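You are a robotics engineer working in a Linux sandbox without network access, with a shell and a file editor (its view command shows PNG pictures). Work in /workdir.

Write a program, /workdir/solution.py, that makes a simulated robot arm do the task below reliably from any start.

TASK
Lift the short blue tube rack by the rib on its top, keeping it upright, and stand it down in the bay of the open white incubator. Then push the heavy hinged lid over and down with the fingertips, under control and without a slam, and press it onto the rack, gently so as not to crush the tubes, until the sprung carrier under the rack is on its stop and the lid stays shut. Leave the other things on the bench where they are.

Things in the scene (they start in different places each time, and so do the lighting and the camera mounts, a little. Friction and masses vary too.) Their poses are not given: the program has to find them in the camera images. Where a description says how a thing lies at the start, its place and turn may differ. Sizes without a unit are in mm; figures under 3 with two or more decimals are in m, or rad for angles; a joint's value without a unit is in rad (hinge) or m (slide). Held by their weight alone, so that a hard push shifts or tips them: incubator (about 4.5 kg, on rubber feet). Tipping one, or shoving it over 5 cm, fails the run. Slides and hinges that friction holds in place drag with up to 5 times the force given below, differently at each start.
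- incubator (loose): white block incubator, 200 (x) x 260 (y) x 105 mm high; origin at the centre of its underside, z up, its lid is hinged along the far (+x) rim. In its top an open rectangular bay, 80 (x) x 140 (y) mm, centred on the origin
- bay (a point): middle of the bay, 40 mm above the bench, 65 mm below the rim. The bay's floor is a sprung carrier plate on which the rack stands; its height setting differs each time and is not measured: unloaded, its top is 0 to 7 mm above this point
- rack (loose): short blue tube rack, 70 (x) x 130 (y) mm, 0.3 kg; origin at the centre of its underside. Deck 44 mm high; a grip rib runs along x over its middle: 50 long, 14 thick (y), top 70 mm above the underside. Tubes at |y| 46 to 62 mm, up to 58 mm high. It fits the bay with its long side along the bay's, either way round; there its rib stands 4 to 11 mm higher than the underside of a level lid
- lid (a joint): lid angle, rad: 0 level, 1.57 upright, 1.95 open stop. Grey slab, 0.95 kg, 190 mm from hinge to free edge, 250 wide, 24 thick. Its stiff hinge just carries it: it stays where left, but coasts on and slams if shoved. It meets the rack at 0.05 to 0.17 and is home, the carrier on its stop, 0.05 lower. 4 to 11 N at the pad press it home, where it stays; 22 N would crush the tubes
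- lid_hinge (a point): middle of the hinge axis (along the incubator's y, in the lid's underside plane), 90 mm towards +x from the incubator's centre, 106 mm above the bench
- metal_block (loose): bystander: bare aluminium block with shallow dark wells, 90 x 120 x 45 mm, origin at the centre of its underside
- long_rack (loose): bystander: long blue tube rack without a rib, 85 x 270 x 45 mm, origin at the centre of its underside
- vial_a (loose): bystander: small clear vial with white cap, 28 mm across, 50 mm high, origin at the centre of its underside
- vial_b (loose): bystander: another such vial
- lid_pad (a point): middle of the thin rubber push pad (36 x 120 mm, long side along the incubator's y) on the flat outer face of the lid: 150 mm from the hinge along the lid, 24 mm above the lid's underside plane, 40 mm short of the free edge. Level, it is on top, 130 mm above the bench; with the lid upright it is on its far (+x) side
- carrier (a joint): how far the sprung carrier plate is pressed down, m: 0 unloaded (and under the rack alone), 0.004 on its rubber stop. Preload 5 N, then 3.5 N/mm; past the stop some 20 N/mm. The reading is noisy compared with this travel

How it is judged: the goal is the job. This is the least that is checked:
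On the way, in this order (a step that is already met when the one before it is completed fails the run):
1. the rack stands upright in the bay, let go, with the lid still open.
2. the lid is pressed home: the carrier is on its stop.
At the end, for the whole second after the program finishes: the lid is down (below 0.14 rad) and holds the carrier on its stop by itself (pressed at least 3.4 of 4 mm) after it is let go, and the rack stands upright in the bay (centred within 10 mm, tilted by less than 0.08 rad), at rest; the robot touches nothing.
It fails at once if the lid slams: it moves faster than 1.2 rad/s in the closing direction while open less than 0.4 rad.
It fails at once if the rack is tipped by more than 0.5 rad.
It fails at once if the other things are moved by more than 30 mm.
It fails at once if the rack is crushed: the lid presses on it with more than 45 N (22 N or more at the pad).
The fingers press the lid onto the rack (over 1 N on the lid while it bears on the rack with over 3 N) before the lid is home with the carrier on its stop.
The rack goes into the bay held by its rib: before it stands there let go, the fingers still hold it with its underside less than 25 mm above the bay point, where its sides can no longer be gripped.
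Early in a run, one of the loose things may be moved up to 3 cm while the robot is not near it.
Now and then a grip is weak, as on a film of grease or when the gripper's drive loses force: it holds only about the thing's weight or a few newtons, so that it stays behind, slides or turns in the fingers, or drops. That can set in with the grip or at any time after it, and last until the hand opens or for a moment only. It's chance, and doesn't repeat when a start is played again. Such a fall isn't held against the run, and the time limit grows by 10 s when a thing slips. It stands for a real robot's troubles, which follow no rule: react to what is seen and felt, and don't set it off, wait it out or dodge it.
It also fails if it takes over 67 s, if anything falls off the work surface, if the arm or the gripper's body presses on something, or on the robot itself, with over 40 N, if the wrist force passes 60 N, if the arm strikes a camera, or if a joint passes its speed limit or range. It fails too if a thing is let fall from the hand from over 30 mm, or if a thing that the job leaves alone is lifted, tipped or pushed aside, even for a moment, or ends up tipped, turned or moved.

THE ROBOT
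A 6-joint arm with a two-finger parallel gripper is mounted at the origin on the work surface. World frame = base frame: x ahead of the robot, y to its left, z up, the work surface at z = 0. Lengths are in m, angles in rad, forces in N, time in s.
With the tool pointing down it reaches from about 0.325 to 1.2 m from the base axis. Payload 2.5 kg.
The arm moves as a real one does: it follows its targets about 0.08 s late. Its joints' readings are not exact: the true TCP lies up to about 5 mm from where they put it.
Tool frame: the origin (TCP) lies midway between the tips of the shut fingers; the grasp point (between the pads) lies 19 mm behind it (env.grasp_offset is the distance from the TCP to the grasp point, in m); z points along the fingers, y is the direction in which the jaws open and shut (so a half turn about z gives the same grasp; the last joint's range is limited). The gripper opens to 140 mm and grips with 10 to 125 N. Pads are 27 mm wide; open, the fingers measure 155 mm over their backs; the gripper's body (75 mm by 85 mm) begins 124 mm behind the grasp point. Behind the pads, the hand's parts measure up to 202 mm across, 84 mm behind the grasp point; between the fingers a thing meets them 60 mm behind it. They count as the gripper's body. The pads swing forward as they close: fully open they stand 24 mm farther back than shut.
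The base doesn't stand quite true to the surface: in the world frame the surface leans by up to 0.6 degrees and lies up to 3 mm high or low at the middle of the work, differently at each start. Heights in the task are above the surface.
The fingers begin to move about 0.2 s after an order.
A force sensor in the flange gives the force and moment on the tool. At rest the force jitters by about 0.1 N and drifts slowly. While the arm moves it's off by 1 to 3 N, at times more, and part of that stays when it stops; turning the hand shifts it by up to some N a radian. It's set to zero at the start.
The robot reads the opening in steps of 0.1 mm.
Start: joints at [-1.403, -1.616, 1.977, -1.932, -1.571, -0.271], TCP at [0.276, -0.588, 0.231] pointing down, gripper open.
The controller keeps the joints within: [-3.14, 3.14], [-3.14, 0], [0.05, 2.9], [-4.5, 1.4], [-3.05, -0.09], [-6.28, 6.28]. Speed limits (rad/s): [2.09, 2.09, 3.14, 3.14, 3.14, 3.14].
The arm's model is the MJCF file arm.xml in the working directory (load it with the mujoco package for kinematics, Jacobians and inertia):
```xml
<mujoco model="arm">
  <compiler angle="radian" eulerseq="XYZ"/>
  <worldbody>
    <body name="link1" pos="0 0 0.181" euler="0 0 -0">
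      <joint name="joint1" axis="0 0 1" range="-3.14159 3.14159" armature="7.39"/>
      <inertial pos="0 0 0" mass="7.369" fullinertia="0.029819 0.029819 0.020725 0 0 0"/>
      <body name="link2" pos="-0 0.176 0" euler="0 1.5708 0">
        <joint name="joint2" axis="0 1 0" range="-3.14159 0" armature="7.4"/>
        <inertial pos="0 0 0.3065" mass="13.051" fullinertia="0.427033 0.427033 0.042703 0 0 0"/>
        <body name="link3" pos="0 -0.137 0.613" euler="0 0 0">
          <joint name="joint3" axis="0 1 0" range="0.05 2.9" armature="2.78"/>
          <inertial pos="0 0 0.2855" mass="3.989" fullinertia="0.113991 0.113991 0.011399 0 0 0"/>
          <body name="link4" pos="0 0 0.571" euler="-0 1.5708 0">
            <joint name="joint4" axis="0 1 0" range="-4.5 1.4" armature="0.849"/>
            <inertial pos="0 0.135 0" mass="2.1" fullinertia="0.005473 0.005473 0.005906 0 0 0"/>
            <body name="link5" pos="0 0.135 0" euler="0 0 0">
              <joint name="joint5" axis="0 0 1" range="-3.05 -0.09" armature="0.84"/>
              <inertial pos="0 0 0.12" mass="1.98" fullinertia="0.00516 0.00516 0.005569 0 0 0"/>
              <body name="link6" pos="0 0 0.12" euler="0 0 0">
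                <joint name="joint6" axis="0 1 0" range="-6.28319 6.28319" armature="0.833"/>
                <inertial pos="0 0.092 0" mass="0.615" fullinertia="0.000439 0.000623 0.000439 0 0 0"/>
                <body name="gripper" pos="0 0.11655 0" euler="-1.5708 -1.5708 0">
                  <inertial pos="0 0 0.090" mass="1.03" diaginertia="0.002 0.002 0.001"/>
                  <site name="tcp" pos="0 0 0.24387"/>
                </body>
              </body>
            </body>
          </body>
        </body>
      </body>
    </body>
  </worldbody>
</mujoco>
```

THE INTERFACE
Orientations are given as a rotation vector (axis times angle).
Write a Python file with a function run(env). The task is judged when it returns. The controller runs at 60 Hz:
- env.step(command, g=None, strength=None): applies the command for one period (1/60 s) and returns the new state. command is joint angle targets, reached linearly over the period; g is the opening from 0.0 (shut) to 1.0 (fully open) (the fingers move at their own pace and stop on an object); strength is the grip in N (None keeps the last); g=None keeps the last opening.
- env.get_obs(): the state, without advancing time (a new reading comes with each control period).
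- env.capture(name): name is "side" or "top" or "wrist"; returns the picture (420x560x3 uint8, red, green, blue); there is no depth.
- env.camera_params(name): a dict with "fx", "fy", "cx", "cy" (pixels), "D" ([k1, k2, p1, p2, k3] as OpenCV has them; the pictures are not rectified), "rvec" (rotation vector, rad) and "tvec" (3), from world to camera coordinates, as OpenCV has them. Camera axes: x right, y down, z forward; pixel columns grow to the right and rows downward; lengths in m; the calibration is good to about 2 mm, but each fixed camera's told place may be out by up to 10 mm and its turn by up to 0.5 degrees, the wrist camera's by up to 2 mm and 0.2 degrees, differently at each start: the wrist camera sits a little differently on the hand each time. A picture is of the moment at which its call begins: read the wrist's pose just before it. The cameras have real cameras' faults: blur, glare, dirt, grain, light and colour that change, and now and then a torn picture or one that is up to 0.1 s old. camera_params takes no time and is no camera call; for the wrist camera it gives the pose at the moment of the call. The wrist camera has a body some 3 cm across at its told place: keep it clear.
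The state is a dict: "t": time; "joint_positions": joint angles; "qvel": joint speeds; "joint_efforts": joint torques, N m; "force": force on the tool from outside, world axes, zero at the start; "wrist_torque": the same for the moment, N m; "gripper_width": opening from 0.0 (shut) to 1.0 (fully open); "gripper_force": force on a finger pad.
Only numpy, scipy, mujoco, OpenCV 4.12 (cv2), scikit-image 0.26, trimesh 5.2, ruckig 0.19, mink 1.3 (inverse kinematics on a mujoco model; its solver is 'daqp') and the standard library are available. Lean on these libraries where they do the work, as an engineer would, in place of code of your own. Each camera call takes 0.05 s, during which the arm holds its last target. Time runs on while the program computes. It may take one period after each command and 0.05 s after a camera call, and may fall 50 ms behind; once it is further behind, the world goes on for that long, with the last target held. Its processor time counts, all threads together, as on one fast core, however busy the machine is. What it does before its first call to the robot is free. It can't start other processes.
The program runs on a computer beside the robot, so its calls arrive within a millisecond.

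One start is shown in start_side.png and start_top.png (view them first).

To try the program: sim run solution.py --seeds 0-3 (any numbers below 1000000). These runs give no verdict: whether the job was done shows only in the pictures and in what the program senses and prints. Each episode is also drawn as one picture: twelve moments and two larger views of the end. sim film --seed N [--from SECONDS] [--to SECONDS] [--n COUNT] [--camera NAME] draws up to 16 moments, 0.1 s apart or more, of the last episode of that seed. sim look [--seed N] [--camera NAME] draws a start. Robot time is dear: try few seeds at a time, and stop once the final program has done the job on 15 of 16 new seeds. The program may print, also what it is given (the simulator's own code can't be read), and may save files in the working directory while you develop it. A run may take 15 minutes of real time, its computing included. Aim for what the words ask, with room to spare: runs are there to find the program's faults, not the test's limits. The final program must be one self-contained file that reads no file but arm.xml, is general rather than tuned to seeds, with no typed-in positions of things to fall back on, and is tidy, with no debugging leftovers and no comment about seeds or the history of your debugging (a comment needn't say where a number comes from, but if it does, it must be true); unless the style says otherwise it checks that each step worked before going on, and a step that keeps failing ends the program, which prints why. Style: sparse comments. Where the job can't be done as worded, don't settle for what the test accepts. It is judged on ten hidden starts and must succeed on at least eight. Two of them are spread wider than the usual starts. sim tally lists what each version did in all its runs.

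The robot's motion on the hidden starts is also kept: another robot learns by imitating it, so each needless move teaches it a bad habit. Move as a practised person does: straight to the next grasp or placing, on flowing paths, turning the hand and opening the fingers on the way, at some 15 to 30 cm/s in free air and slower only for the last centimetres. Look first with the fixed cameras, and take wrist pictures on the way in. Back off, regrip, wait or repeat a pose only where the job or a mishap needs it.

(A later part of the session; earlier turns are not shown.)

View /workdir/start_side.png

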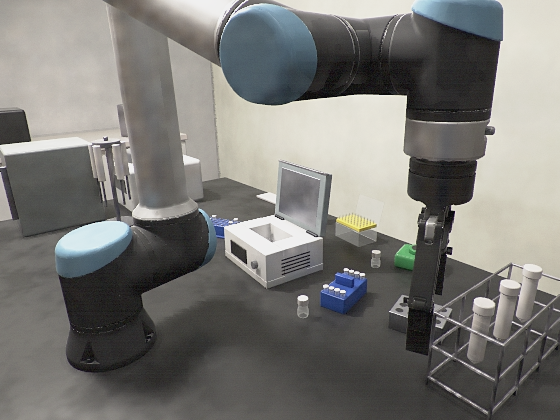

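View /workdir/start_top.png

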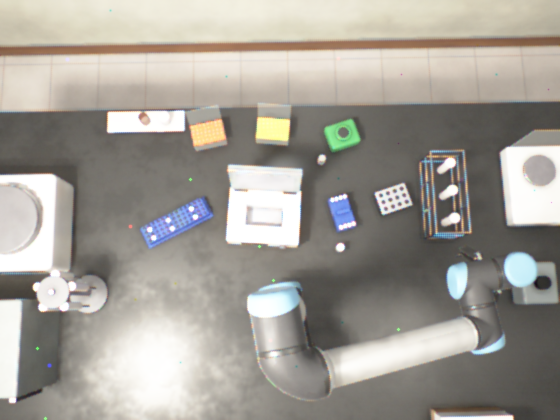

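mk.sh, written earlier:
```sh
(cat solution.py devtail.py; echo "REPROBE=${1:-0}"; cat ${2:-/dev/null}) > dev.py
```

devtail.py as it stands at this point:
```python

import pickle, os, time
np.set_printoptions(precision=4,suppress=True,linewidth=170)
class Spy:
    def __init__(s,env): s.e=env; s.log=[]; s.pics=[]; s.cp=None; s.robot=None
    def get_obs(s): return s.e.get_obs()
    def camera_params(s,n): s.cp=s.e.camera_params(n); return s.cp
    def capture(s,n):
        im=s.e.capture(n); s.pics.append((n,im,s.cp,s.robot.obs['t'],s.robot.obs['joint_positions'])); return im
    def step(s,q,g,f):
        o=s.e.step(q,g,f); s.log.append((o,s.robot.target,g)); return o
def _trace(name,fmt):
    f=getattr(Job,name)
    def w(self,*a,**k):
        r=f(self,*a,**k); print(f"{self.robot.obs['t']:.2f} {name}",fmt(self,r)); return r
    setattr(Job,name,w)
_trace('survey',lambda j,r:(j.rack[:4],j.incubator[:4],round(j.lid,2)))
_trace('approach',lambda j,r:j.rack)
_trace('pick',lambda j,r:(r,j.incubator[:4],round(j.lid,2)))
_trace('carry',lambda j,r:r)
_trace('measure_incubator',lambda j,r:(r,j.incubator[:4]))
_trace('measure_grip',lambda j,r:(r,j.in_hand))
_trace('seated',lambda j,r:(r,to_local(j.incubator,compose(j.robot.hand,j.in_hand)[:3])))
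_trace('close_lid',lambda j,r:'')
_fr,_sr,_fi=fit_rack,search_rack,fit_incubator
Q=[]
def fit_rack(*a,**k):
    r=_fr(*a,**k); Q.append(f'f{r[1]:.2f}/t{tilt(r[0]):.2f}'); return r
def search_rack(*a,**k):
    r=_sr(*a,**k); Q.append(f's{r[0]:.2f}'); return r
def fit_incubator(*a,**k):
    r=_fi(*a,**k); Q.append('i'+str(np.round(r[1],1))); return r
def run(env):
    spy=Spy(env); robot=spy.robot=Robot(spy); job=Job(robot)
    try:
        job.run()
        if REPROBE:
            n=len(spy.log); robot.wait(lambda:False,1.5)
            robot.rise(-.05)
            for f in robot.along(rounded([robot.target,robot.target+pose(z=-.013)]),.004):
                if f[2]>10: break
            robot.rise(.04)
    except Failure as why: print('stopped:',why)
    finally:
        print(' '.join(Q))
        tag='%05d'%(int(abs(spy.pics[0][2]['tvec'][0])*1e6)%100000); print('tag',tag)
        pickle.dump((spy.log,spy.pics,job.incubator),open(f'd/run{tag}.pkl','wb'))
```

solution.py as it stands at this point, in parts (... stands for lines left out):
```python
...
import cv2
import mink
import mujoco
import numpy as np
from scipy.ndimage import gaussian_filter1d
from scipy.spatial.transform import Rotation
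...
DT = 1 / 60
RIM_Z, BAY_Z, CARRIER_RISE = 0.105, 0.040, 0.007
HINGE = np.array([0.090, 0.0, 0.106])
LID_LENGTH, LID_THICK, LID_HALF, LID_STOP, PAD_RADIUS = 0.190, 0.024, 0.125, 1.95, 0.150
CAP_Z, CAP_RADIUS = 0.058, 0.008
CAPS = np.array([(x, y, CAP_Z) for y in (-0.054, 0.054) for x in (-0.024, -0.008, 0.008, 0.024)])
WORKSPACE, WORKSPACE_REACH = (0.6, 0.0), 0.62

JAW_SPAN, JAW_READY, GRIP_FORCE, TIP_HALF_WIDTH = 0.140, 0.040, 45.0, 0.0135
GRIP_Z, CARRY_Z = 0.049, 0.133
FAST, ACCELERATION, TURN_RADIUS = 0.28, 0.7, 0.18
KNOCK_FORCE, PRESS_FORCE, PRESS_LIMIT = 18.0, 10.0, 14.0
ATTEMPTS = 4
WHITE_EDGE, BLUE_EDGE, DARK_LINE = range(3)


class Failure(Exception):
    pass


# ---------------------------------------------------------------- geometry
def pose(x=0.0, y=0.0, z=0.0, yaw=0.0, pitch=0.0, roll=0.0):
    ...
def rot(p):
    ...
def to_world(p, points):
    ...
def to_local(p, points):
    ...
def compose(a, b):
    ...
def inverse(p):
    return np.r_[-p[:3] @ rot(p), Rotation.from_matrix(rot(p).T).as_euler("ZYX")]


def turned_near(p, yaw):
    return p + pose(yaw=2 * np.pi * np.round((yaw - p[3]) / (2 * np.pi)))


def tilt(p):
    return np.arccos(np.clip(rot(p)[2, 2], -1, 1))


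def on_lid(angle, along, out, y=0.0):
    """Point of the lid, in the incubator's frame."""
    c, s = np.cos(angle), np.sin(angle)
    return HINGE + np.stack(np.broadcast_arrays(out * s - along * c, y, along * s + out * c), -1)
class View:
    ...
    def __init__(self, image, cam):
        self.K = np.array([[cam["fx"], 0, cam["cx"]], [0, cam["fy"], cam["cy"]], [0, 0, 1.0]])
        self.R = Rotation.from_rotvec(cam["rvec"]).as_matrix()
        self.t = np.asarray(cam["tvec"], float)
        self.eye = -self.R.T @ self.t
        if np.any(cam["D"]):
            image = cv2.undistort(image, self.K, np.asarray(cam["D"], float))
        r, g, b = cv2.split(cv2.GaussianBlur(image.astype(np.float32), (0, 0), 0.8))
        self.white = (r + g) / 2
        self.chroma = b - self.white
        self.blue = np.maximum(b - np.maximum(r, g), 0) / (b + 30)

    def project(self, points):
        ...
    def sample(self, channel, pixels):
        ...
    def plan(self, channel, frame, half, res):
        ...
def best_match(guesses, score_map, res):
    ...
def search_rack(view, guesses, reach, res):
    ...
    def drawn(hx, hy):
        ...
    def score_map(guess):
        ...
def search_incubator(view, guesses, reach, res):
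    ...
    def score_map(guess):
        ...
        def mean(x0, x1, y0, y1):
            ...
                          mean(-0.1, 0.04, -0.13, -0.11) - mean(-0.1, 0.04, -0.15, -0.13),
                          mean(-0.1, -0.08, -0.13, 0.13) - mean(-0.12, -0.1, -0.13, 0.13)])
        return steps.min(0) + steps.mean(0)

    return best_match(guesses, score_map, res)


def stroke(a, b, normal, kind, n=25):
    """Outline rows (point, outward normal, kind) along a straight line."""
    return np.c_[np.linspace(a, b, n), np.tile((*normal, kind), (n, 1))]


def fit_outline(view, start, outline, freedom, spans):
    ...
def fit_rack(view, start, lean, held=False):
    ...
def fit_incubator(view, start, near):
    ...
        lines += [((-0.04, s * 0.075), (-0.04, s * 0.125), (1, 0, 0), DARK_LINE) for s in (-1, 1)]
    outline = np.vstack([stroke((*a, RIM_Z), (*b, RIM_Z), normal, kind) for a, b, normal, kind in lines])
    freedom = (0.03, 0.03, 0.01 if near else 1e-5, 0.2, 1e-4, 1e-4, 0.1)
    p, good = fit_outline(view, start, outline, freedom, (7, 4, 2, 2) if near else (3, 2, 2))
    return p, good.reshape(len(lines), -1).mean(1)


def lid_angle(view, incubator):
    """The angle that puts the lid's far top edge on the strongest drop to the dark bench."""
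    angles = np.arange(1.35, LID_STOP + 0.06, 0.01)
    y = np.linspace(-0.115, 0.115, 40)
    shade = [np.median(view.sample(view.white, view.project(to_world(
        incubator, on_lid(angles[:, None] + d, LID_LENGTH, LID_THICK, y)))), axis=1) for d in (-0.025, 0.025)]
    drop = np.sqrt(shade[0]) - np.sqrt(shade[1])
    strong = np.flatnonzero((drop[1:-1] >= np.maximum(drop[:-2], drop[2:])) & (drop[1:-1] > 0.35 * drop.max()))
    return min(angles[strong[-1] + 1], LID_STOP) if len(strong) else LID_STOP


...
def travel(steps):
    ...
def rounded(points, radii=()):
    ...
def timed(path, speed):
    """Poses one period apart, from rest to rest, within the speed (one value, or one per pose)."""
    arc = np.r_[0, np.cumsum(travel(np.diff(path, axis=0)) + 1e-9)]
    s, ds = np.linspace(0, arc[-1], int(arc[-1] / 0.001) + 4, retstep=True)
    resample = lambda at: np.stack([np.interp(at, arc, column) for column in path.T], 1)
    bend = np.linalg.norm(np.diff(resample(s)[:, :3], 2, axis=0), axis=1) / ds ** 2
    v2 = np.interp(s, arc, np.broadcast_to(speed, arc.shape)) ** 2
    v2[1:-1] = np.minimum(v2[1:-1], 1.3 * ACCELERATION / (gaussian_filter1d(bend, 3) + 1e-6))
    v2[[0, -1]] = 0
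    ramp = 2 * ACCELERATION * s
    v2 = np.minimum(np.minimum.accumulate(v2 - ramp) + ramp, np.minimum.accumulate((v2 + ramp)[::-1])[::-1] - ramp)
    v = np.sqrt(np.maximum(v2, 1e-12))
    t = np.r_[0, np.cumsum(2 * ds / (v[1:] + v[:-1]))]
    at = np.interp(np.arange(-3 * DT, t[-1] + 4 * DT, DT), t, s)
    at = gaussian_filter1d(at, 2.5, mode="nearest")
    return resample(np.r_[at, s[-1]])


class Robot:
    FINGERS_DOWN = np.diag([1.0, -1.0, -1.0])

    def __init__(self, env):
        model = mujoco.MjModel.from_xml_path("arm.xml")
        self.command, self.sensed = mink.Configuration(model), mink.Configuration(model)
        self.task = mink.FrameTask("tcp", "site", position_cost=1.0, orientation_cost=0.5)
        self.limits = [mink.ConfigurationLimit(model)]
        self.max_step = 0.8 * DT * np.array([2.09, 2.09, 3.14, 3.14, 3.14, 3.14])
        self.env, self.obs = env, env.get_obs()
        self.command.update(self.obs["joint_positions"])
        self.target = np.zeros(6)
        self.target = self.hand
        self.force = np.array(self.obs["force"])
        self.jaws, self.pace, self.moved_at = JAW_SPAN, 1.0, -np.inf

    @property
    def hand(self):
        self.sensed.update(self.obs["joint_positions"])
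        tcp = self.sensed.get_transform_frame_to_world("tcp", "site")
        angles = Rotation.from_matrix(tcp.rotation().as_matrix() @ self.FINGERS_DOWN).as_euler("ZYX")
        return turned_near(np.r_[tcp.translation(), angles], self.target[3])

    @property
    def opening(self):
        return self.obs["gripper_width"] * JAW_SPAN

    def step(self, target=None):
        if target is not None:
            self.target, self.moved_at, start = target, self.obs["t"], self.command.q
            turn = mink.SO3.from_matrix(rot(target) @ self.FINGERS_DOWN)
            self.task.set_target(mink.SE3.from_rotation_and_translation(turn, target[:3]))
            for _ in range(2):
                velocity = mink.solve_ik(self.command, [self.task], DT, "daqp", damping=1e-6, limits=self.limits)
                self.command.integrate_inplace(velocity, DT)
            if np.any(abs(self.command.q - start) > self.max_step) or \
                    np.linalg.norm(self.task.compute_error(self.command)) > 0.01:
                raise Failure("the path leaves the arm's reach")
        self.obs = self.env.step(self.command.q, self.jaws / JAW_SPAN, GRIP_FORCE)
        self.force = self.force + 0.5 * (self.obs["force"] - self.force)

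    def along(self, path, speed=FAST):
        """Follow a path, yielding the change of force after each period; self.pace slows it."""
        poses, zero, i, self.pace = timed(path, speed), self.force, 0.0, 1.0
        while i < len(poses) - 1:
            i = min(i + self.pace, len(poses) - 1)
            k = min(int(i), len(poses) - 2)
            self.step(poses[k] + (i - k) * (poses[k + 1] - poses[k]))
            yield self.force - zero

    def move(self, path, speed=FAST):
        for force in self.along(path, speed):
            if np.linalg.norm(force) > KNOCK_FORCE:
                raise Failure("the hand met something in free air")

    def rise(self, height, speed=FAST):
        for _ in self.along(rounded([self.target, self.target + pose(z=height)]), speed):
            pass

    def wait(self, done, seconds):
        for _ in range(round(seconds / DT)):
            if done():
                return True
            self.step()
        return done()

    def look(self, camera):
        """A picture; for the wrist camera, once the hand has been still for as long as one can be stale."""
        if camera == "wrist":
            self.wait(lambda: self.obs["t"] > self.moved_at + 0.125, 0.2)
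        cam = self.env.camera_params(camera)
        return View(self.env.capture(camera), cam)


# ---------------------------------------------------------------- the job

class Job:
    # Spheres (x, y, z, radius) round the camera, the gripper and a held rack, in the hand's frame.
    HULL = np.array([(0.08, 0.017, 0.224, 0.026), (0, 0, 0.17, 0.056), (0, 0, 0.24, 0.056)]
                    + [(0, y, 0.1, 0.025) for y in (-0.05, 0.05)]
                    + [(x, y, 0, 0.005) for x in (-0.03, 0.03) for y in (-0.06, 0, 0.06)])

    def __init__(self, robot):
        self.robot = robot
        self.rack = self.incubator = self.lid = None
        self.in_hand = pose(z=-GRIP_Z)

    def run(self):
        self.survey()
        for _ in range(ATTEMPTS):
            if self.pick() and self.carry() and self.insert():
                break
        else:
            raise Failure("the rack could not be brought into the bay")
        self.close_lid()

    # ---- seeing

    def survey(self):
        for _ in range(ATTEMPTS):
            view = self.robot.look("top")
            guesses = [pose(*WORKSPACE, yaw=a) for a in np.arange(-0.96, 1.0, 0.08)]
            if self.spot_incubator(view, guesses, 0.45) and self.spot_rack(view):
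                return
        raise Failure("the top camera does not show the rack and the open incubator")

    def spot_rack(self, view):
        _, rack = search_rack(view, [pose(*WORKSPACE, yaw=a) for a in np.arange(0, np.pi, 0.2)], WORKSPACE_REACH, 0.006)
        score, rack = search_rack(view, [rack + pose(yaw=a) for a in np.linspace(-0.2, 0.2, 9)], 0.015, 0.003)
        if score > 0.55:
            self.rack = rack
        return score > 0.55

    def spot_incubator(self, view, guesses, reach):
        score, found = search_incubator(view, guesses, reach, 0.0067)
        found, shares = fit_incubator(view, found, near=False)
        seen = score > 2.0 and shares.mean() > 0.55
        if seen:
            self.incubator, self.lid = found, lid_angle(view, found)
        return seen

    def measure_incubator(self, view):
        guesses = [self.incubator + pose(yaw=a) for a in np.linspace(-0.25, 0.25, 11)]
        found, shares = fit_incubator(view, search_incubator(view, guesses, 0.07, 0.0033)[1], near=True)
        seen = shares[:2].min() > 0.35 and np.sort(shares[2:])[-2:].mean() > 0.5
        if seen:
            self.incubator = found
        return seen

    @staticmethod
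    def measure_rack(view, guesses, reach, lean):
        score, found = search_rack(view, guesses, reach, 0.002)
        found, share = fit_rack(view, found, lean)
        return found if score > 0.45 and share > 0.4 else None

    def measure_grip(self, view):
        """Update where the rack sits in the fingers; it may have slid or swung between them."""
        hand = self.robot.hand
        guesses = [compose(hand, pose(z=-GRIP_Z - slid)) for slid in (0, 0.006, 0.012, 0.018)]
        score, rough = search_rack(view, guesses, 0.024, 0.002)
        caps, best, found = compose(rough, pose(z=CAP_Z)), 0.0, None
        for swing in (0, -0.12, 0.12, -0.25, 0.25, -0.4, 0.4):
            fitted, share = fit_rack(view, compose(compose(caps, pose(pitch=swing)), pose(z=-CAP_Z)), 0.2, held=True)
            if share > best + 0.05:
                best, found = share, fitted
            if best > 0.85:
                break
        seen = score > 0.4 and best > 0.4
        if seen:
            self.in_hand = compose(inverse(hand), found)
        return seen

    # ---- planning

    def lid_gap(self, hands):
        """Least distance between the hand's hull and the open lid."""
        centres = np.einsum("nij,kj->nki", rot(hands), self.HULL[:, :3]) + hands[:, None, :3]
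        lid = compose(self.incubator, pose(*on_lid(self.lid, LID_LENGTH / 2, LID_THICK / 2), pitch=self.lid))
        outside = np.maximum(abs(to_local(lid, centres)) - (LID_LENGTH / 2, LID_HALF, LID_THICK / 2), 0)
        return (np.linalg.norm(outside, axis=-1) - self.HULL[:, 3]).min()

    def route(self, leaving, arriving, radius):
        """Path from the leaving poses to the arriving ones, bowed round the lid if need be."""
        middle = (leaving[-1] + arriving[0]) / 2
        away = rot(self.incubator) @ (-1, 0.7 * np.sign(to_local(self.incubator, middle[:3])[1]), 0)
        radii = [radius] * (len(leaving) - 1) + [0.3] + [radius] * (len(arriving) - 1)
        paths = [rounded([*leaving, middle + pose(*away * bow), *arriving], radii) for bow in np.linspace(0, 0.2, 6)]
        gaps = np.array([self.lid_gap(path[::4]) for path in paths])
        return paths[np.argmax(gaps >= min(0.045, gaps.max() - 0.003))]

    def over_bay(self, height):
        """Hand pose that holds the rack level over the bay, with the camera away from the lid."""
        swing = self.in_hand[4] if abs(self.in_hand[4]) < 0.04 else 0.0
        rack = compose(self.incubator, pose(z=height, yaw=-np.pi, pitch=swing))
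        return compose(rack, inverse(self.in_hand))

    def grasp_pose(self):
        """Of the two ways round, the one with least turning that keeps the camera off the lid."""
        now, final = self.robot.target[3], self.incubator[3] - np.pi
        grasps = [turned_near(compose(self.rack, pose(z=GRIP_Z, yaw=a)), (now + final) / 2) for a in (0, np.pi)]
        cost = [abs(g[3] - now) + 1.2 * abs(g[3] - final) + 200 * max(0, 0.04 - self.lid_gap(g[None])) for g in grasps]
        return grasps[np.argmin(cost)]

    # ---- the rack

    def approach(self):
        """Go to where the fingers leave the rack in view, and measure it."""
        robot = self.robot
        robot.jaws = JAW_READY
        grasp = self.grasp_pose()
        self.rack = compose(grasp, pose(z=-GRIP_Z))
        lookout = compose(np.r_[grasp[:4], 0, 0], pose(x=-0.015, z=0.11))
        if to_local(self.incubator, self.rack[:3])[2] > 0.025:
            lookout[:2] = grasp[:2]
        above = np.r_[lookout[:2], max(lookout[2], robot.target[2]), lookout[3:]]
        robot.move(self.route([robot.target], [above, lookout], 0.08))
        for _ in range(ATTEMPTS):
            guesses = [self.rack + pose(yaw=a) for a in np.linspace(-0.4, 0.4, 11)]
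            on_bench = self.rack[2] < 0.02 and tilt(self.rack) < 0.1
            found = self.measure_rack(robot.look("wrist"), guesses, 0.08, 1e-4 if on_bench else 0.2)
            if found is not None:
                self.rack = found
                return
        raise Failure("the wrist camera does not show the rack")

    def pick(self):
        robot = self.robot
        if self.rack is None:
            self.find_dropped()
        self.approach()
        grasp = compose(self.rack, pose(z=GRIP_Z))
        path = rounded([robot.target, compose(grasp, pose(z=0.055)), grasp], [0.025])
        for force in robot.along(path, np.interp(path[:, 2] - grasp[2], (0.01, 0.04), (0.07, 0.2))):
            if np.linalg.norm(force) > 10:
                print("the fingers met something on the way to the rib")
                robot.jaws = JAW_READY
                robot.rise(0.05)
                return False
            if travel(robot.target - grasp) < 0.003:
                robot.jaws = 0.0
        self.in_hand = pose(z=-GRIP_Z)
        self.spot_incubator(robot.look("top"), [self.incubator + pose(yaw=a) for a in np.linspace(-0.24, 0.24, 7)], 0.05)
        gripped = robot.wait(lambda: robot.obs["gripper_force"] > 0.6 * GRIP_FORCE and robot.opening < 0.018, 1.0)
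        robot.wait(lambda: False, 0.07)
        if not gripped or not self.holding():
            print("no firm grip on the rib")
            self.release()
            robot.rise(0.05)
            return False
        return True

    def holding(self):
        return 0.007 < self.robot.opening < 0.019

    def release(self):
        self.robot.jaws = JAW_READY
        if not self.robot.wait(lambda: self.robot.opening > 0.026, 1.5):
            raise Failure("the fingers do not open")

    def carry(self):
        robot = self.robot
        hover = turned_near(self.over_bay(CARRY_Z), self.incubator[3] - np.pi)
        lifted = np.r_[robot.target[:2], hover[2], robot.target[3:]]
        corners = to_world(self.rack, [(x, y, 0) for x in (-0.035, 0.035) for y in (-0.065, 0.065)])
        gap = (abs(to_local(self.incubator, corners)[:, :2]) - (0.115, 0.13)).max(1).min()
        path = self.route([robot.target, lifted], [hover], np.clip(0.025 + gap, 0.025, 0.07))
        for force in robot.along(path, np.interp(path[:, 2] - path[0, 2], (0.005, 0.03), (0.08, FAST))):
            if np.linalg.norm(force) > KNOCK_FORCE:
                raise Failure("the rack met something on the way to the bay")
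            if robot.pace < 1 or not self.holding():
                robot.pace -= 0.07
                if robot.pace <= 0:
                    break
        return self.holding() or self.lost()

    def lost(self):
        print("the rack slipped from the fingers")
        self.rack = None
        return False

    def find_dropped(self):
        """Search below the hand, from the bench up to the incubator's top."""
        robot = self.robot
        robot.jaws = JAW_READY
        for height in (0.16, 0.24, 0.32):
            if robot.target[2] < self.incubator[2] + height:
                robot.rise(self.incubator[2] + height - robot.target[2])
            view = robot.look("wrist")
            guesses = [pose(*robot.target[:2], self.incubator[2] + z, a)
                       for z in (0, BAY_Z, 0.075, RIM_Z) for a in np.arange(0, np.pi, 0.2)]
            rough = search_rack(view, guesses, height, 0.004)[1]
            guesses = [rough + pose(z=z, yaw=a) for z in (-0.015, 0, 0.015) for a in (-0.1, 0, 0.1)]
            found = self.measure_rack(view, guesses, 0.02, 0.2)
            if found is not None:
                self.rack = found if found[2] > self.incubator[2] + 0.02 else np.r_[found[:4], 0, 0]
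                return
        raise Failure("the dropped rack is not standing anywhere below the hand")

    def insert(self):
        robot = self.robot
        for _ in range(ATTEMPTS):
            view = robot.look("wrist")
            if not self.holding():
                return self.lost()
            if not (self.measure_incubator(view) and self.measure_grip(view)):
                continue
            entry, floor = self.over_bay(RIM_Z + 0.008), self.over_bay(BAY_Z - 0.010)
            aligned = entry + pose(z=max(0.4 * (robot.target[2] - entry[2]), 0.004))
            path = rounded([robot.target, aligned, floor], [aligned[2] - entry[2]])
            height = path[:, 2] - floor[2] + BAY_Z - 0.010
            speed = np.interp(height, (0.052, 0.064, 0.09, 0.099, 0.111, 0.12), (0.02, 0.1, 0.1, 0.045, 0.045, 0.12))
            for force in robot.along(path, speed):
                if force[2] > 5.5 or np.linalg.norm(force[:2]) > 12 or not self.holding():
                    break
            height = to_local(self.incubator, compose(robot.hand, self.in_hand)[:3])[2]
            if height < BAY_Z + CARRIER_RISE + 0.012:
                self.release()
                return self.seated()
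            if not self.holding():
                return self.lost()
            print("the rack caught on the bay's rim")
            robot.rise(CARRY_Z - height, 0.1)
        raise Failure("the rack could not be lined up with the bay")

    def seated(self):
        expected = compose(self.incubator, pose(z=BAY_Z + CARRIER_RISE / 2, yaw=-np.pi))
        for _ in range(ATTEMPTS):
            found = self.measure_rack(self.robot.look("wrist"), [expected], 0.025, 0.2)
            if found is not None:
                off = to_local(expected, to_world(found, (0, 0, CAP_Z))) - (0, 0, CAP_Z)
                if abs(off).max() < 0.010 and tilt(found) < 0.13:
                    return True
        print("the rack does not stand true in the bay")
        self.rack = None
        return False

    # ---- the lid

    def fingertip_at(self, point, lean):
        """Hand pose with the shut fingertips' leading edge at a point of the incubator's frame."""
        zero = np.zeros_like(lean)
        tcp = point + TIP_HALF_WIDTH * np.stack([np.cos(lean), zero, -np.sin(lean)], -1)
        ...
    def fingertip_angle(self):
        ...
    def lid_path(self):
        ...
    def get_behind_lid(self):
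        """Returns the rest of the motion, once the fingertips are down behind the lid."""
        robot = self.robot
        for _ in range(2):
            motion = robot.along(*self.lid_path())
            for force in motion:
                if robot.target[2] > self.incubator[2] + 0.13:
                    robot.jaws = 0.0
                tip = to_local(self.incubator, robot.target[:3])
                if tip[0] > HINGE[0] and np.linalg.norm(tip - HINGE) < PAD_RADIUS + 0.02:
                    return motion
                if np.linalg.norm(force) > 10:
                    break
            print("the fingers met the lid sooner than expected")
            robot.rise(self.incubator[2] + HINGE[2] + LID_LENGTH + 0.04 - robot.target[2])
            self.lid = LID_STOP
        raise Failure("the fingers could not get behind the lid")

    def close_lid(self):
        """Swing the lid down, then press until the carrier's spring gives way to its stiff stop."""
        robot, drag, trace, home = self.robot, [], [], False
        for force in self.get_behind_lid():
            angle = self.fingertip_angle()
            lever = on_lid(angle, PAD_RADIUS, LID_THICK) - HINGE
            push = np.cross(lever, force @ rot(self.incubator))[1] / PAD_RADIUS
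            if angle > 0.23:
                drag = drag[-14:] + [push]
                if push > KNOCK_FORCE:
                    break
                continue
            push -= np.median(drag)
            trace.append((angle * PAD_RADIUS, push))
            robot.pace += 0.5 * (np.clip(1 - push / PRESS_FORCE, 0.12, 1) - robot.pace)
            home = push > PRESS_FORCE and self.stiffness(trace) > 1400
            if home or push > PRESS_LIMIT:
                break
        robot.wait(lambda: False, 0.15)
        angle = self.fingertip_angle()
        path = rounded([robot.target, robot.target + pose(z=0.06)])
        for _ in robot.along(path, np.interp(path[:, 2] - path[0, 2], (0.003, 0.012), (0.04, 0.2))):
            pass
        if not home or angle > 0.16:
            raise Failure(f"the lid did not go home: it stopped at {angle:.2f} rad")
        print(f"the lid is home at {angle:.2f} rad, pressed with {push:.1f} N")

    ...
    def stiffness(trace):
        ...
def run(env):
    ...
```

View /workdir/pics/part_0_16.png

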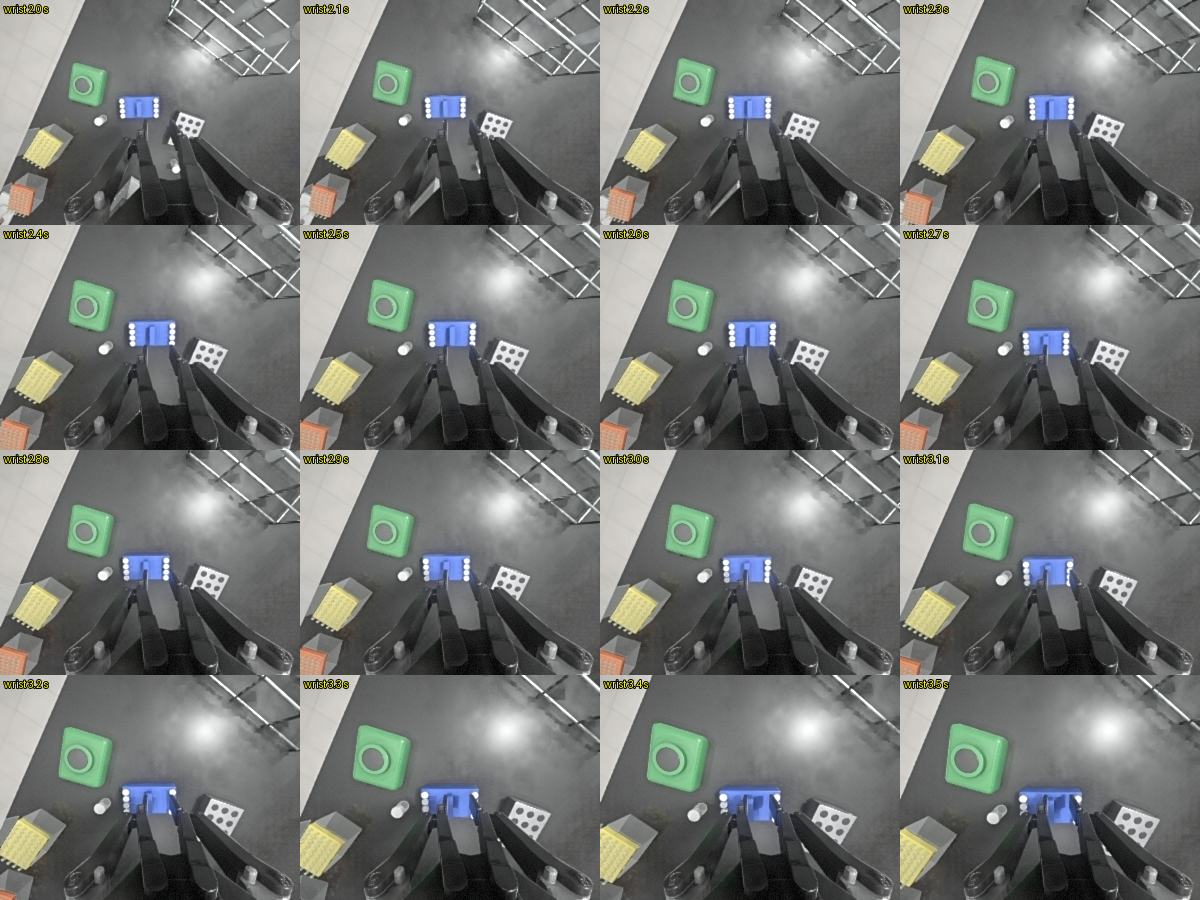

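```bash
cd /workdir; cat > t3.py <<'E'
import pickle,sys,glob
import solution as S
from solution import *
np.set_printoptions(precision=4,suppress=True,linewidth=170)
st=S.stroke
for f in sorted(glob.glob('d/run*.pkl')):
    log,pics,inc=pickle.load(open(f,'rb'))
    class E:
        def get_obs(s): return log[0][0]
    r=Robot(E()); j=Job(r)
    for n,im,c,t,q in pics:
        o=min(log,key=lambda l:abs(l[0]['t']-t))[0]
        r.obs={'joint_positions':q}; h=r.hand
        if n!='wrist' or not(.007<o['gripper_width']*.14<.019 and h[2]>.15): continue
        v=View(im,c); s,g=search_rack(v,[compose(h,pose(z=-.049))],.025,.002); out=[]
        for blue in (1,0):
            S.stroke=st if blue else (lambda *a,**k:st(*a,n=1)*[1,1,1,1,1,1,1]+[0.2,0,0,0,0,0,0])
            for a in (0,.15):
                p,sh=fit_rack(v,compose(compose(g,pose(z=CAP_Z,pitch=a)),pose(z=-CAP_Z)),.2,True); ih=compose(inverse(h),p); out+=[ih[4],sh]
        print(f,np.round(out,3),to_world(ih,(0,0,CAP_Z))); break
E
python t3.py
```

```text
d/run30604.pkl [0.022 0.856 0.156 0.863 0.009 0.7   0.138 0.968] [0.001  0.0008 0.0091]
d/run34804.pkl [-0.033  0.892  0.147  0.976  0.02   0.7    0.035  0.7  ] [-0.0001  0.0021  0.0075]
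d/run39857.pkl [ 0.006  0.784  0.157  0.733 -0.019  0.7    0.002  0.7  ] [-0.      0.0009  0.0087]
d/run52865.pkl [ 0.01   0.892  0.189  0.173 -0.048  0.677 -0.038  0.677] [0.0006 0.0017 0.0109]
d/run67857.pkl [-0.003  0.956  0.154  0.733 -0.008  0.677  0.009  0.677] [0.0002 0.0027 0.0079]
d/run69758.pkl [-0.006  1.     0.14   0.935  0.018  0.7    0.03   0.7  ] [-0.0007 -0.0002  0.0073]
d/run71656.pkl [0.04  1.    0.04  1.    0.016 0.7   0.024 0.7  ] [-0.0005  0.0002  0.0069]
d/run72628.pkl [0.013 0.935 0.148 0.968 0.023 0.655 0.035 0.677] [-0.0008  0.0012  0.0093]
d/run82921.pkl [-0.01   1.     0.141  0.903 -0.023  0.7   -0.013  0.7  ] [-0.0002  0.0024  0.0092]
```

```bash
cd /workdir; python - <<'E'
s=open('solution.py').read()
def rp(a,b):
    global s
    assert a in s,a
    s=s.replace(a,b)
def between(a,b,new):
    global s
    i=s.index(a); j=s.index(b,i); s=s[:i]+new+s[j:]
rp("WHITE_EDGE, BLUE_EDGE, DARK_LINE = range(3)\n","")
rp("        self.chroma = b - self.white\n","")
between("def stroke","def lid_angle",'''def fit_outline(view, start, points, normals, is_seam, freedom, spans):
    """Refine a pose on edges (darker along the normal) and dark seams; also tells which points agree.

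    freedom is the prior spread of each pose element and of the edges' bloom (in pixels).
    """
    p, step, rows, freedom = start.copy(), np.zeros(7), np.arange(len(points)), np.array(freedom)
    pixels = lambda q: view.project(to_world(q, points))
    for span in spans:
        base = pixels(p)
        way = view.project(to_world(p, points + 1e-3 * normals)) - base
        way /= np.linalg.norm(way, axis=1, keepdims=True)
        offsets = np.arange(-span - 2, span + 2.1, 0.5)
        profile = view.sample(view.white, base[:, None] + offsets[:, None] * way[:, None])
        edge = profile[:, 2:-6] - profile[:, 6:-2]
        seam = np.minimum(profile[:, :-8], profile[:, 8:]) - profile[:, 4:-4]
        response = np.where(is_seam[:, None], seam, edge)
        k = response[:, 1:-1].argmax(1) + 1
        before, peak, after = (response[rows, k + i] for i in (-1, 0, 1))
        curvature = np.maximum(2 * peak - before - after, 1e-6)
        found = offsets[k + 4] + np.clip((after - before) / (4 * curvature), -0.5, 0.5)
        typical = np.where(is_seam, 4.0, max(0.6 * np.percentile(peak[~is_seam], 75), 6.0))
        strength = np.clip(peak / typical, 0, 1) ** 2 * (peak >= np.maximum(before, after))
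        J = np.stack([((pixels(p + 1e-4 * e) - base) * way).sum(1) / 1e-4 for e in np.eye(6)] + [~is_seam], 1)
        step = np.r_[np.zeros(6), step[6]]
        for scale in np.geomspace(span, max(0.5, span / 5), 5):
            weighted = J.T * strength / (1 + ((found - J @ step) / scale) ** 2) ** 2
            step = np.linalg.solve(weighted @ J + np.diag(freedom ** -2),
                                   weighted @ found + np.r_[start - p, 0] / freedom ** 2)
        p = p + step[:6]
    return p, (abs(found - J @ step) < 1.0) & (strength > 0.2)


def fit_rack(view, start, tilt_freedom):
    """Pose from the caps' rims, and the share of the worse row that agrees with it."""
    a = np.linspace(0, 2 * np.pi, 32, endpoint=False)
    normals = np.tile(np.c_[np.cos(a), np.sin(a), 0 * a], (len(CAPS), 1))
    points = np.repeat(CAPS, len(a), 0) + CAP_RADIUS * normals
    apart = (np.linalg.norm(points[:, None] - CAPS, axis=2) < 1.3 * CAP_RADIUS).sum(1) == 1
    against_deck = normals[:, 1] * np.sign(points[:, 1]) < 0.1
    used = apart & (against_deck | (start[2] < OFF_BENCH))
    p, good = fit_outline(view, start, points[used], normals[used], np.zeros(used.sum(), bool),
                          (0.02, 0.02, 0.02, 0.2, *tilt_freedom, 0.5), (4, 3, 2, 2))
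    return p, min(good[points[used, 1] * side > 0].mean() for side in (-1, 1))


def fit_incubator(view, start, near):
    """Pose from the top's outer edges and, from near by, the seams in line with the bay's rim.

    Also returns the agreeing share of each line, the two sides first.
    """
    lines = [((-0.095, s * 0.13), (0.035, s * 0.13), (0, s, 0), False) for s in (-1, 1)]
    front_face_hidden = to_local(start, view.eye)[0] > -0.103
    if front_face_hidden or not near:
        lines += [((-0.1, s * 0.005), (-0.1, s * 0.125), (-1, 0, 0), False) for s in (-1, 1)]
    if near:
        lines += [((-0.04, s * 0.075), (-0.04, s * 0.125), (1, 0, 0), True) for s in (-1, 1)]
    n = 25
    starts, ends, normals, is_seam = zip(*lines)
    points = np.vstack([np.linspace((*a, RIM_Z), (*b, RIM_Z), n) for a, b in zip(starts, ends)])
    p, good = fit_outline(view, start, points, np.repeat(normals, n, 0), np.repeat(is_seam, n),
                          (0.03, 0.03, 0.01 if near else 1e-5, 0.2, *LEVEL, 0.1), (7, 4, 2, 2) if near else (3, 2, 2))
    return p, good.reshape(-1, n).mean(1)


''')
rp("ATTEMPTS = 4\n","ATTEMPTS = 5\nOFF_BENCH = 0.025\nLEVEL, SWUNG, ASKEW = (1e-4, 1e-4), (0.2, 1e-4), (0.2, 0.2)  # freedom of a fit in pitch and roll\n")
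rp("0.140, 0.040, 45.0","0.140, 0.044, 45.0")
between("    def move(self","    def wait",'''    def move(self, path, speed=FAST):
        for force in self.along(path, speed):
            if np.linalg.norm(force) > KNOCK_FORCE:
                self.halt()
                raise Failure("the hand met something in free air")

    def rise(self, height, speed=FAST):
        """Straight up and away from whatever it touches, gently at first."""
        path = rounded([self.target, self.target + pose(z=height)])
        for _ in self.along(path, np.interp(path[:, 2] - path[0, 2], (0.002, 0.012), (0.05, speed))):
            pass

    def halt(self):
        """Stop where the hand is, short of the target that it lags behind."""
        for target in np.linspace(self.target, self.hand, 4)[1:]:
            self.step(target)

''')
between("    def wait","# ---------------------------------------------------------------- the job",'''    def wait(self, seconds, until=lambda: False):
        for _ in range(round(seconds / DT)):
            if until():
                break
            self.step()
        return until()

    def look(self, camera, still=True):
        """A picture; a still wrist picture waits until even a stale one shows the present pose."""
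        if camera == "wrist" and still:
            self.wait(0.2, lambda: self.obs["t"] > self.moved_at + 0.125)
        cam = self.env.camera_params(camera)
        return View(self.env.capture(camera), cam)


''')
between("    def run(self):","    # ---- seeing",'''    def run(self):
        self.survey()
        for attempt in range(ATTEMPTS):
            if self.pick(first=attempt == 0) and self.carry() and self.insert():
                return self.close_lid()
        raise Failure("the rack could not be brought into the bay")

''')
between("    def measure_incubator","    # ---- planning",'''    def measure_incubator(self, view):
        """True if measured well; a rough sighting is kept too, as the place to look from next."""
        guesses = [self.incubator + pose(yaw=a) for a in np.linspace(-0.25, 0.25, 11)]
        _, rough = search_incubator(view, guesses, 0.07, 0.0033)
        found, shares = fit_incubator(view, rough, near=True)
        sides, across = shares[:2].min() > 0.3, np.sort(shares[2:])[-2:].mean() > 0.5
        if sides:
            self.incubator = found if across else rough
        return sides and across

    @staticmethod
    def measure_rack(view, guesses, reach, tilt_freedom):
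        score, found = search_rack(view, guesses, reach, 0.002)
        found, share = fit_rack(view, found, tilt_freedom)
        return found if score > 0.4 and share > 0.35 else None

    def measure_grip(self, view):
        """Update where the rack sits in the fingers; it may have slid or swung between them."""
        hand = self.robot.hand
        guesses = [swung(compose(hand, pose(z=-GRIP_Z - slid)), a) for slid in (0, 0.008, 0.016) for a in (0, -0.2, 0.2)]
        found = self.measure_rack(view, guesses, 0.024, SWUNG)
        if found is not None:
            held = compose(inverse(hand), found)
            self.in_hand = swung(held, -held[4]) if abs(held[4]) < 0.08 else held
        return found is not None

    def rack_unmoved(self):
        """A last check on the way down; the picture's age leaves only the height in doubt."""
        guesses = [self.rack - pose(z=z) for z in (0, 0.012)]
        found = self.measure_rack(self.robot.look("wrist", still=False), guesses, 0.04, LEVEL)
        return found is not None and np.linalg.norm(found[:2] - self.rack[:2]) < 0.006 and abs(found[3] - self.rack[3]) < 0.06

''')
rp("def tilt(p):\n    return np.arccos(np.clip(rot(p)[2, 2], -1, 1))\n",'''def swung(rack, angle):
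    """The rack's pose after a turn about the jaws' axis, at the height of its caps."""
    return compose(compose(rack, pose(z=CAP_Z, pitch=angle)), pose(z=-CAP_Z))
''')
between("    def over_bay","    def grasp_pose",'''    def over_bay(self, height, ahead=0.0):
        """Hand pose that holds the rack over the bay, camera away from the lid.

        The hand leans to level a swung rack, towards the lid only as far as there is room.
        """
        rack = compose(self.incubator, pose(ahead, 0, height, -np.pi, max(self.in_hand[4] - 0.15, 0)))
        return compose(rack, inverse(self.in_hand))

''')
between("    def approach","    def holding",'''    def approach(self):
        """Go to where the fingers leave the rack in view, and measure it."""
        robot, on_bench = self.robot, self.rack[2] < OFF_BENCH
        robot.jaws = JAW_READY
        grasp = self.grasp_pose()
        lookout = compose(np.r_[grasp[:4], 0, 0], pose(x=-0.015 * on_bench, z=0.11))
        above = np.r_[lookout[:2], max(lookout[2], robot.target[2]), lookout[3:]]
        robot.move(self.route([robot.target], [above, lookout], 0.08))
        guesses = [self.rack + pose(yaw=a) for a in np.linspace(-0.4, 0.4, 11)]
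        for _ in range(ATTEMPTS):
            found = self.measure_rack(robot.look("wrist"), guesses, 0.08, LEVEL if on_bench else ASKEW)
            if found is not None:
                self.rack = found
                return
        self.search_below()

    def search_below(self):
        """Find a rack that is not where it was, from the bench up to the incubator's top."""
        robot = self.robot
        robot.jaws = JAW_READY
        robot.wait(1.0, lambda: robot.opening > 0.026)
        for height in (0.14, 0.24, 0.32):
            if robot.target[2] < self.incubator[2] + height - 0.03:
                robot.rise(self.incubator[2] + height - robot.target[2])
            view = robot.look("wrist")
            guesses = [pose(*robot.target[:2], self.incubator[2] + z, a)
                       for z in (0, BAY_Z, 0.075, RIM_Z) for a in np.arange(0, np.pi, 0.2)]
            rough = search_rack(view, guesses, height, 0.004)[1]
            guesses = [rough + pose(z=z, yaw=a) for z in (-0.02, 0, 0.02) for a in (-0.1, 0, 0.1)]
            found = self.measure_rack(view, guesses, 0.02, ASKEW)
            if found is not None:
                self.rack = found if found[2] > OFF_BENCH else fit_rack(view, np.r_[found[:4], 0, 0], LEVEL)[0]
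                return
        raise Failure("the rack is not standing anywhere below the hand")

    def descend(self, check):
        """Bring the fingers down either side of the rib and start closing them."""
        robot, grasp = self.robot, self.grasp_pose()
        path = self.route([robot.target], [compose(grasp, pose(z=0.065)), grasp], 0.025)
        for force in robot.along(path, np.interp(travel(path - grasp), (0.03, 0.055), (0.07, 0.22))):
            left = travel(robot.target - grasp)
            if check and left < 0.032:
                check = False
                if not self.rack_unmoved():
                    print("the rack is not where it was seen")
                    return False
            if np.linalg.norm(force) > 12:
                print("the fingers met something on the way to the rib")
                robot.jaws = JAW_READY
                robot.halt()
                return False
            if left < 0.003:
                robot.jaws = 0.0
        return True

    def pick(self, first):
        robot = self.robot
        if self.rack is None:
            self.search_below()
        else:
            self.approach()
        if not self.descend(check=first):
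            return False
        self.in_hand = pose(z=-GRIP_Z)
        if first:
            guesses = [self.incubator + pose(yaw=a) for a in np.linspace(-0.24, 0.24, 7)]
            self.spot_incubator(robot.look("top"), guesses, 0.05)
        robot.wait(0.8, self.firm)
        robot.wait(0.07)
        if not self.firm():
            print("no firm grip on the rib")
            self.release()
            return False
        return True

    def firm(self):
        return self.holding() and self.robot.obs["gripper_force"] > 0.6 * GRIP_FORCE

''')
rp("self.robot.wait(lambda: self.robot.opening > 0.026, 1.5)","self.robot.wait(1.5, lambda: self.robot.opening > 0.026)")
rp("hover = turned_near(self.over_bay(CARRY_Z), self.incubator[3] - np.pi)","hover = self.over_bay(CARRY_Z, ahead=0.005)")
rp("""                raise Failure("the rack met something""","""                robot.halt()
                raise Failure("the rack met something""")
between("    def find_dropped","    # ---- the lid",'''    def line_up(self):
        """Measure the bay and the held rack in one picture; False if the rack is gone."""
        robot = self.robot
        for _ in range(ATTEMPTS):
            view = robot.look("wrist")
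            if not self.holding():
                return False
            if self.measure_incubator(view) and self.measure_grip(view):
                return True
            robot.move(rounded([robot.target, self.over_bay(CARRY_Z, ahead=0.005)]))
        raise Failure("the wrist camera does not show the bay and the held rack")

    def insert(self):
        robot, floor = self.robot, BAY_Z - 0.014
        for _ in range(ATTEMPTS):
            if not self.line_up():
                return self.lost()
            aligned, down = self.over_bay(RIM_Z + 0.017), self.over_bay(floor)
            path = rounded([robot.target, aligned, down], [0.009])
            speed = np.interp(path[:, 2] - down[2] + floor, (0.05, 0.062, 0.088, 0.097, 0.11, 0.12),
                              (0.022, 0.11, 0.11, 0.04, 0.04, 0.12))
            for force in robot.along(path, speed):
                if force[2] > 5.5 or np.linalg.norm(force[:2]) > 12 or not self.holding():
                    break
            robot.halt()
            height = to_local(self.incubator, compose(robot.hand, self.in_hand)[:3])[2]
            if height < BAY_Z + CARRIER_RISE + 0.012:
                self.release()
                return self.seated()
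            if not self.holding():
                return self.lost()
            print("the rack met something above the bay's floor")
            robot.rise(max(CARRY_Z - height, 0.005), 0.12)
        raise Failure("the rack does not go into the bay")

    def seated(self):
        expected = compose(self.incubator, pose(z=BAY_Z + CARRIER_RISE / 2, yaw=-np.pi))
        for _ in range(ATTEMPTS):
            found = self.measure_rack(self.robot.look("wrist"), [expected], 0.02, LEVEL)
            if found is not None and np.all(abs(to_local(expected, found[:3])) < (0.009, 0.009, 0.013)):
                return True
        print("the rack does not stand true in the bay")
        self.rack = None
        return False

''')
rp("""                if np.linalg.norm(force) > 10:
                    break
""","""                if np.linalg.norm(force) > 14:
                    break
            robot.halt()
""")
rp("if push > KNOCK_FORCE:","if push > KNOCK_FORCE + 4:")
between("        robot.wait(lambda: False, 0.15)","        if not home",'''        robot.wait(0.12)
        angle = self.fingertip_angle()
        robot.rise(0.06, 0.2)
''')
open('solution.py','w').write(s)
d=open('devtail.py').read()
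d=d.replace("/t{tilt(r[0]):.2f}","/p{r[0][4]:.2f}").replace("robot.wait(lambda:False,1.5)","robot.wait(1.5)").replace("_trace('carry'","_trace('search_below',lambda j,r:j.rack)\n_trace('carry'")
open('devtail.py','w').write(d)
E
sh mk.sh 0; sim run dev.py --seeds 11,16,18,9 | grep -v drawn
```

```text
seed 11: ran (16.08 s)
  peaks (forces smoothed over 0.04 s; joint_speed as a share of its limit): {'wrist_N': 17.23, 'joint_speed': 0.62}
  printed:
    0.00 survey (array([ 0.4132, -0.3641,  0.    ,  0.5   ]), array([ 0.5168, -0.0144,  0.    , -0.1874]), np.float64(1.71))
    1.88 approach [ 0.4325 -0.3822 -0.0049  0.5011 -0.     -0.    ]
    3.50 pick (True, array([ 0.5182, -0.014 ,  0.    , -0.1848]), np.float64(1.71))
    5.83 carry True
    5.95 measure_incubator (np.True_, array([ 0.5426, -0.0167, -0.0023, -0.1968]))
    5.95 measure_grip (True, array([-0.0004,  0.0002, -0.0503, -6.2816,  0.    , -0.    ]))
    8.17 seated (True, array([-0.    ,  0.0001,  0.0415]))
    the lid is home at 0.07 rad, pressed with 10.2 N
    14.78 close_lid 
    i[1.  1.  0.8 0.6] s0.77 s0.83 s0.85 f1.00/p-0.00 s0.75 f0.81/p-0.00 i[1.  1.  0.7 0.4] i[1. 1. 1. 1. 0. 0.] s0.78 f0.70/p-0.00 s0.78 f0.70/p0.00
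    tag 71656
seed 16: ran (19.35 s)
  peaks (forces smoothed over 0.04 s; joint_speed as a share of its limit): {'wrist_N': 26.14, 'joint_speed': 0.61}
  printed:
    0.00 survey (array([ 0.651 , -0.2635,  0.    ,  2.15  ]), array([ 0.432 ,  0.1475,  0.    , -0.0656]), np.float64(1.76))
    2.65 approach [ 0.6554 -0.25    0.0026  2.1569 -0.      0.    ]
    the rack is not where it was seen
    3.33 pick (False, array([ 0.432 ,  0.1475,  0.    , -0.0656]), np.float64(1.76))
    4.30 approach [ 0.6559 -0.2202  0.0019  2.1551  0.      0.    ]
    5.85 pick (True, array([ 0.432 ,  0.1475,  0.    , -0.0656]), np.float64(1.76))
    8.57 carry True
    8.68 measure_incubator (np.True_, array([ 0.4362,  0.1573,  0.0029, -0.0654]))
    8.68 measure_grip (True, array([ 0.0006,  0.0016, -0.0491, -6.282 , -0.    ,  0.    ]))
    10.98 seated (True, array([0.    , 0.0001, 0.0381]))
    the lid is home at -0.02 rad, pressed with 10.7 N
    18.05 close_lid 
    i[1. 1. 1. 1.] s0.85 s0.83 s0.87 f0.88/p-0.00 s0.56 f0.17/p-0.00 s0.84 f0.85/p0.00 i[1. 1. 1. 1. 0. 1.] s0.78 f0.64/p-0.01 s0.72 f0.61/p0.00
    tag 69484
seed 18: ran (16.92 s)
  peaks (forces smoothed over 0.04 s; joint_speed as a share of its limit): {'wrist_N': 15.86, 'joint_speed': 0.64}
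  printed:
    0.00 survey (array([ 0.4239, -0.1967,  0.    ,  2.4   ]), array([ 0.4391,  0.0687,  0.    , -0.1309]), np.float64(1.85))
    2.38 approach [ 0.4203 -0.2034 -0.0009  2.3893 -0.     -0.    ]
    3.98 pick (True, array([ 0.4526,  0.0628,  0.    , -0.2093]), np.float64(1.87))
    6.62 carry True
    6.73 measure_incubator (np.True_, array([ 0.4537,  0.0553, -0.0012, -0.1742]))
    6.73 measure_grip (True, array([ 0.0022,  0.0014, -0.0472, -6.2826, -0.    , -0.    ]))
    8.67 seated (True, array([-0.0001, -0.    ,  0.0465]))
    the lid is home at 0.05 rad, pressed with 10.1 N
    15.62 close_lid 
    i[0.5 0.9 0.9 1. ] s0.84 s0.82 s0.91 f1.00/p-0.00 s0.84 f0.79/p-0.00 i[0.9 0.5 0.8 0.9] i[0.4 0.4 1.  1.  1.  1. ] s0.77 f0.70/p-0.03 s0.56 f0.61/p0.00
    tag 63704
seed 9: ran (16.68 s)
  peaks (forces smoothed over 0.04 s; joint_speed as a share of its limit): {'wrist_N': 16.27, 'joint_speed': 0.59}
  printed:
    0.00 survey (array([ 0.584 , -0.2826,  0.    ,  2.95  ]), array([0.4532, 0.1433, 0.    , 0.1026]), np.float64(1.81))
    2.45 approach [ 0.5593 -0.2661 -0.0013  2.9704 -0.     -0.    ]
    4.12 pick (True, array([0.4534, 0.143 , 0.    , 0.1093]), np.float64(1.81))
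    6.60 carry True
    6.72 measure_incubator (np.True_, array([ 0.4418,  0.1377, -0.0012,  0.1046]))
    6.72 measure_grip (True, array([-0.0004,  0.0004, -0.0492, -0.005 , -0.    , -0.    ]))
    8.75 seated (True, array([-0.0001,  0.    ,  0.0452]))
    the lid is home at 0.08 rad, pressed with 10.4 N
    15.38 close_lid 
    i[0.  1.  0.9 1. ] s0.85 s0.82 s0.92 f1.00/p-0.00 s0.80 f0.78/p-0.00 i[0.3 1.  0.9 1. ] i[1. 1. 1. 1. 1. 1.] s0.72 f0.70/p-0.03 s0.74 f0.70/p0.00
    tag 69612
4 run
```

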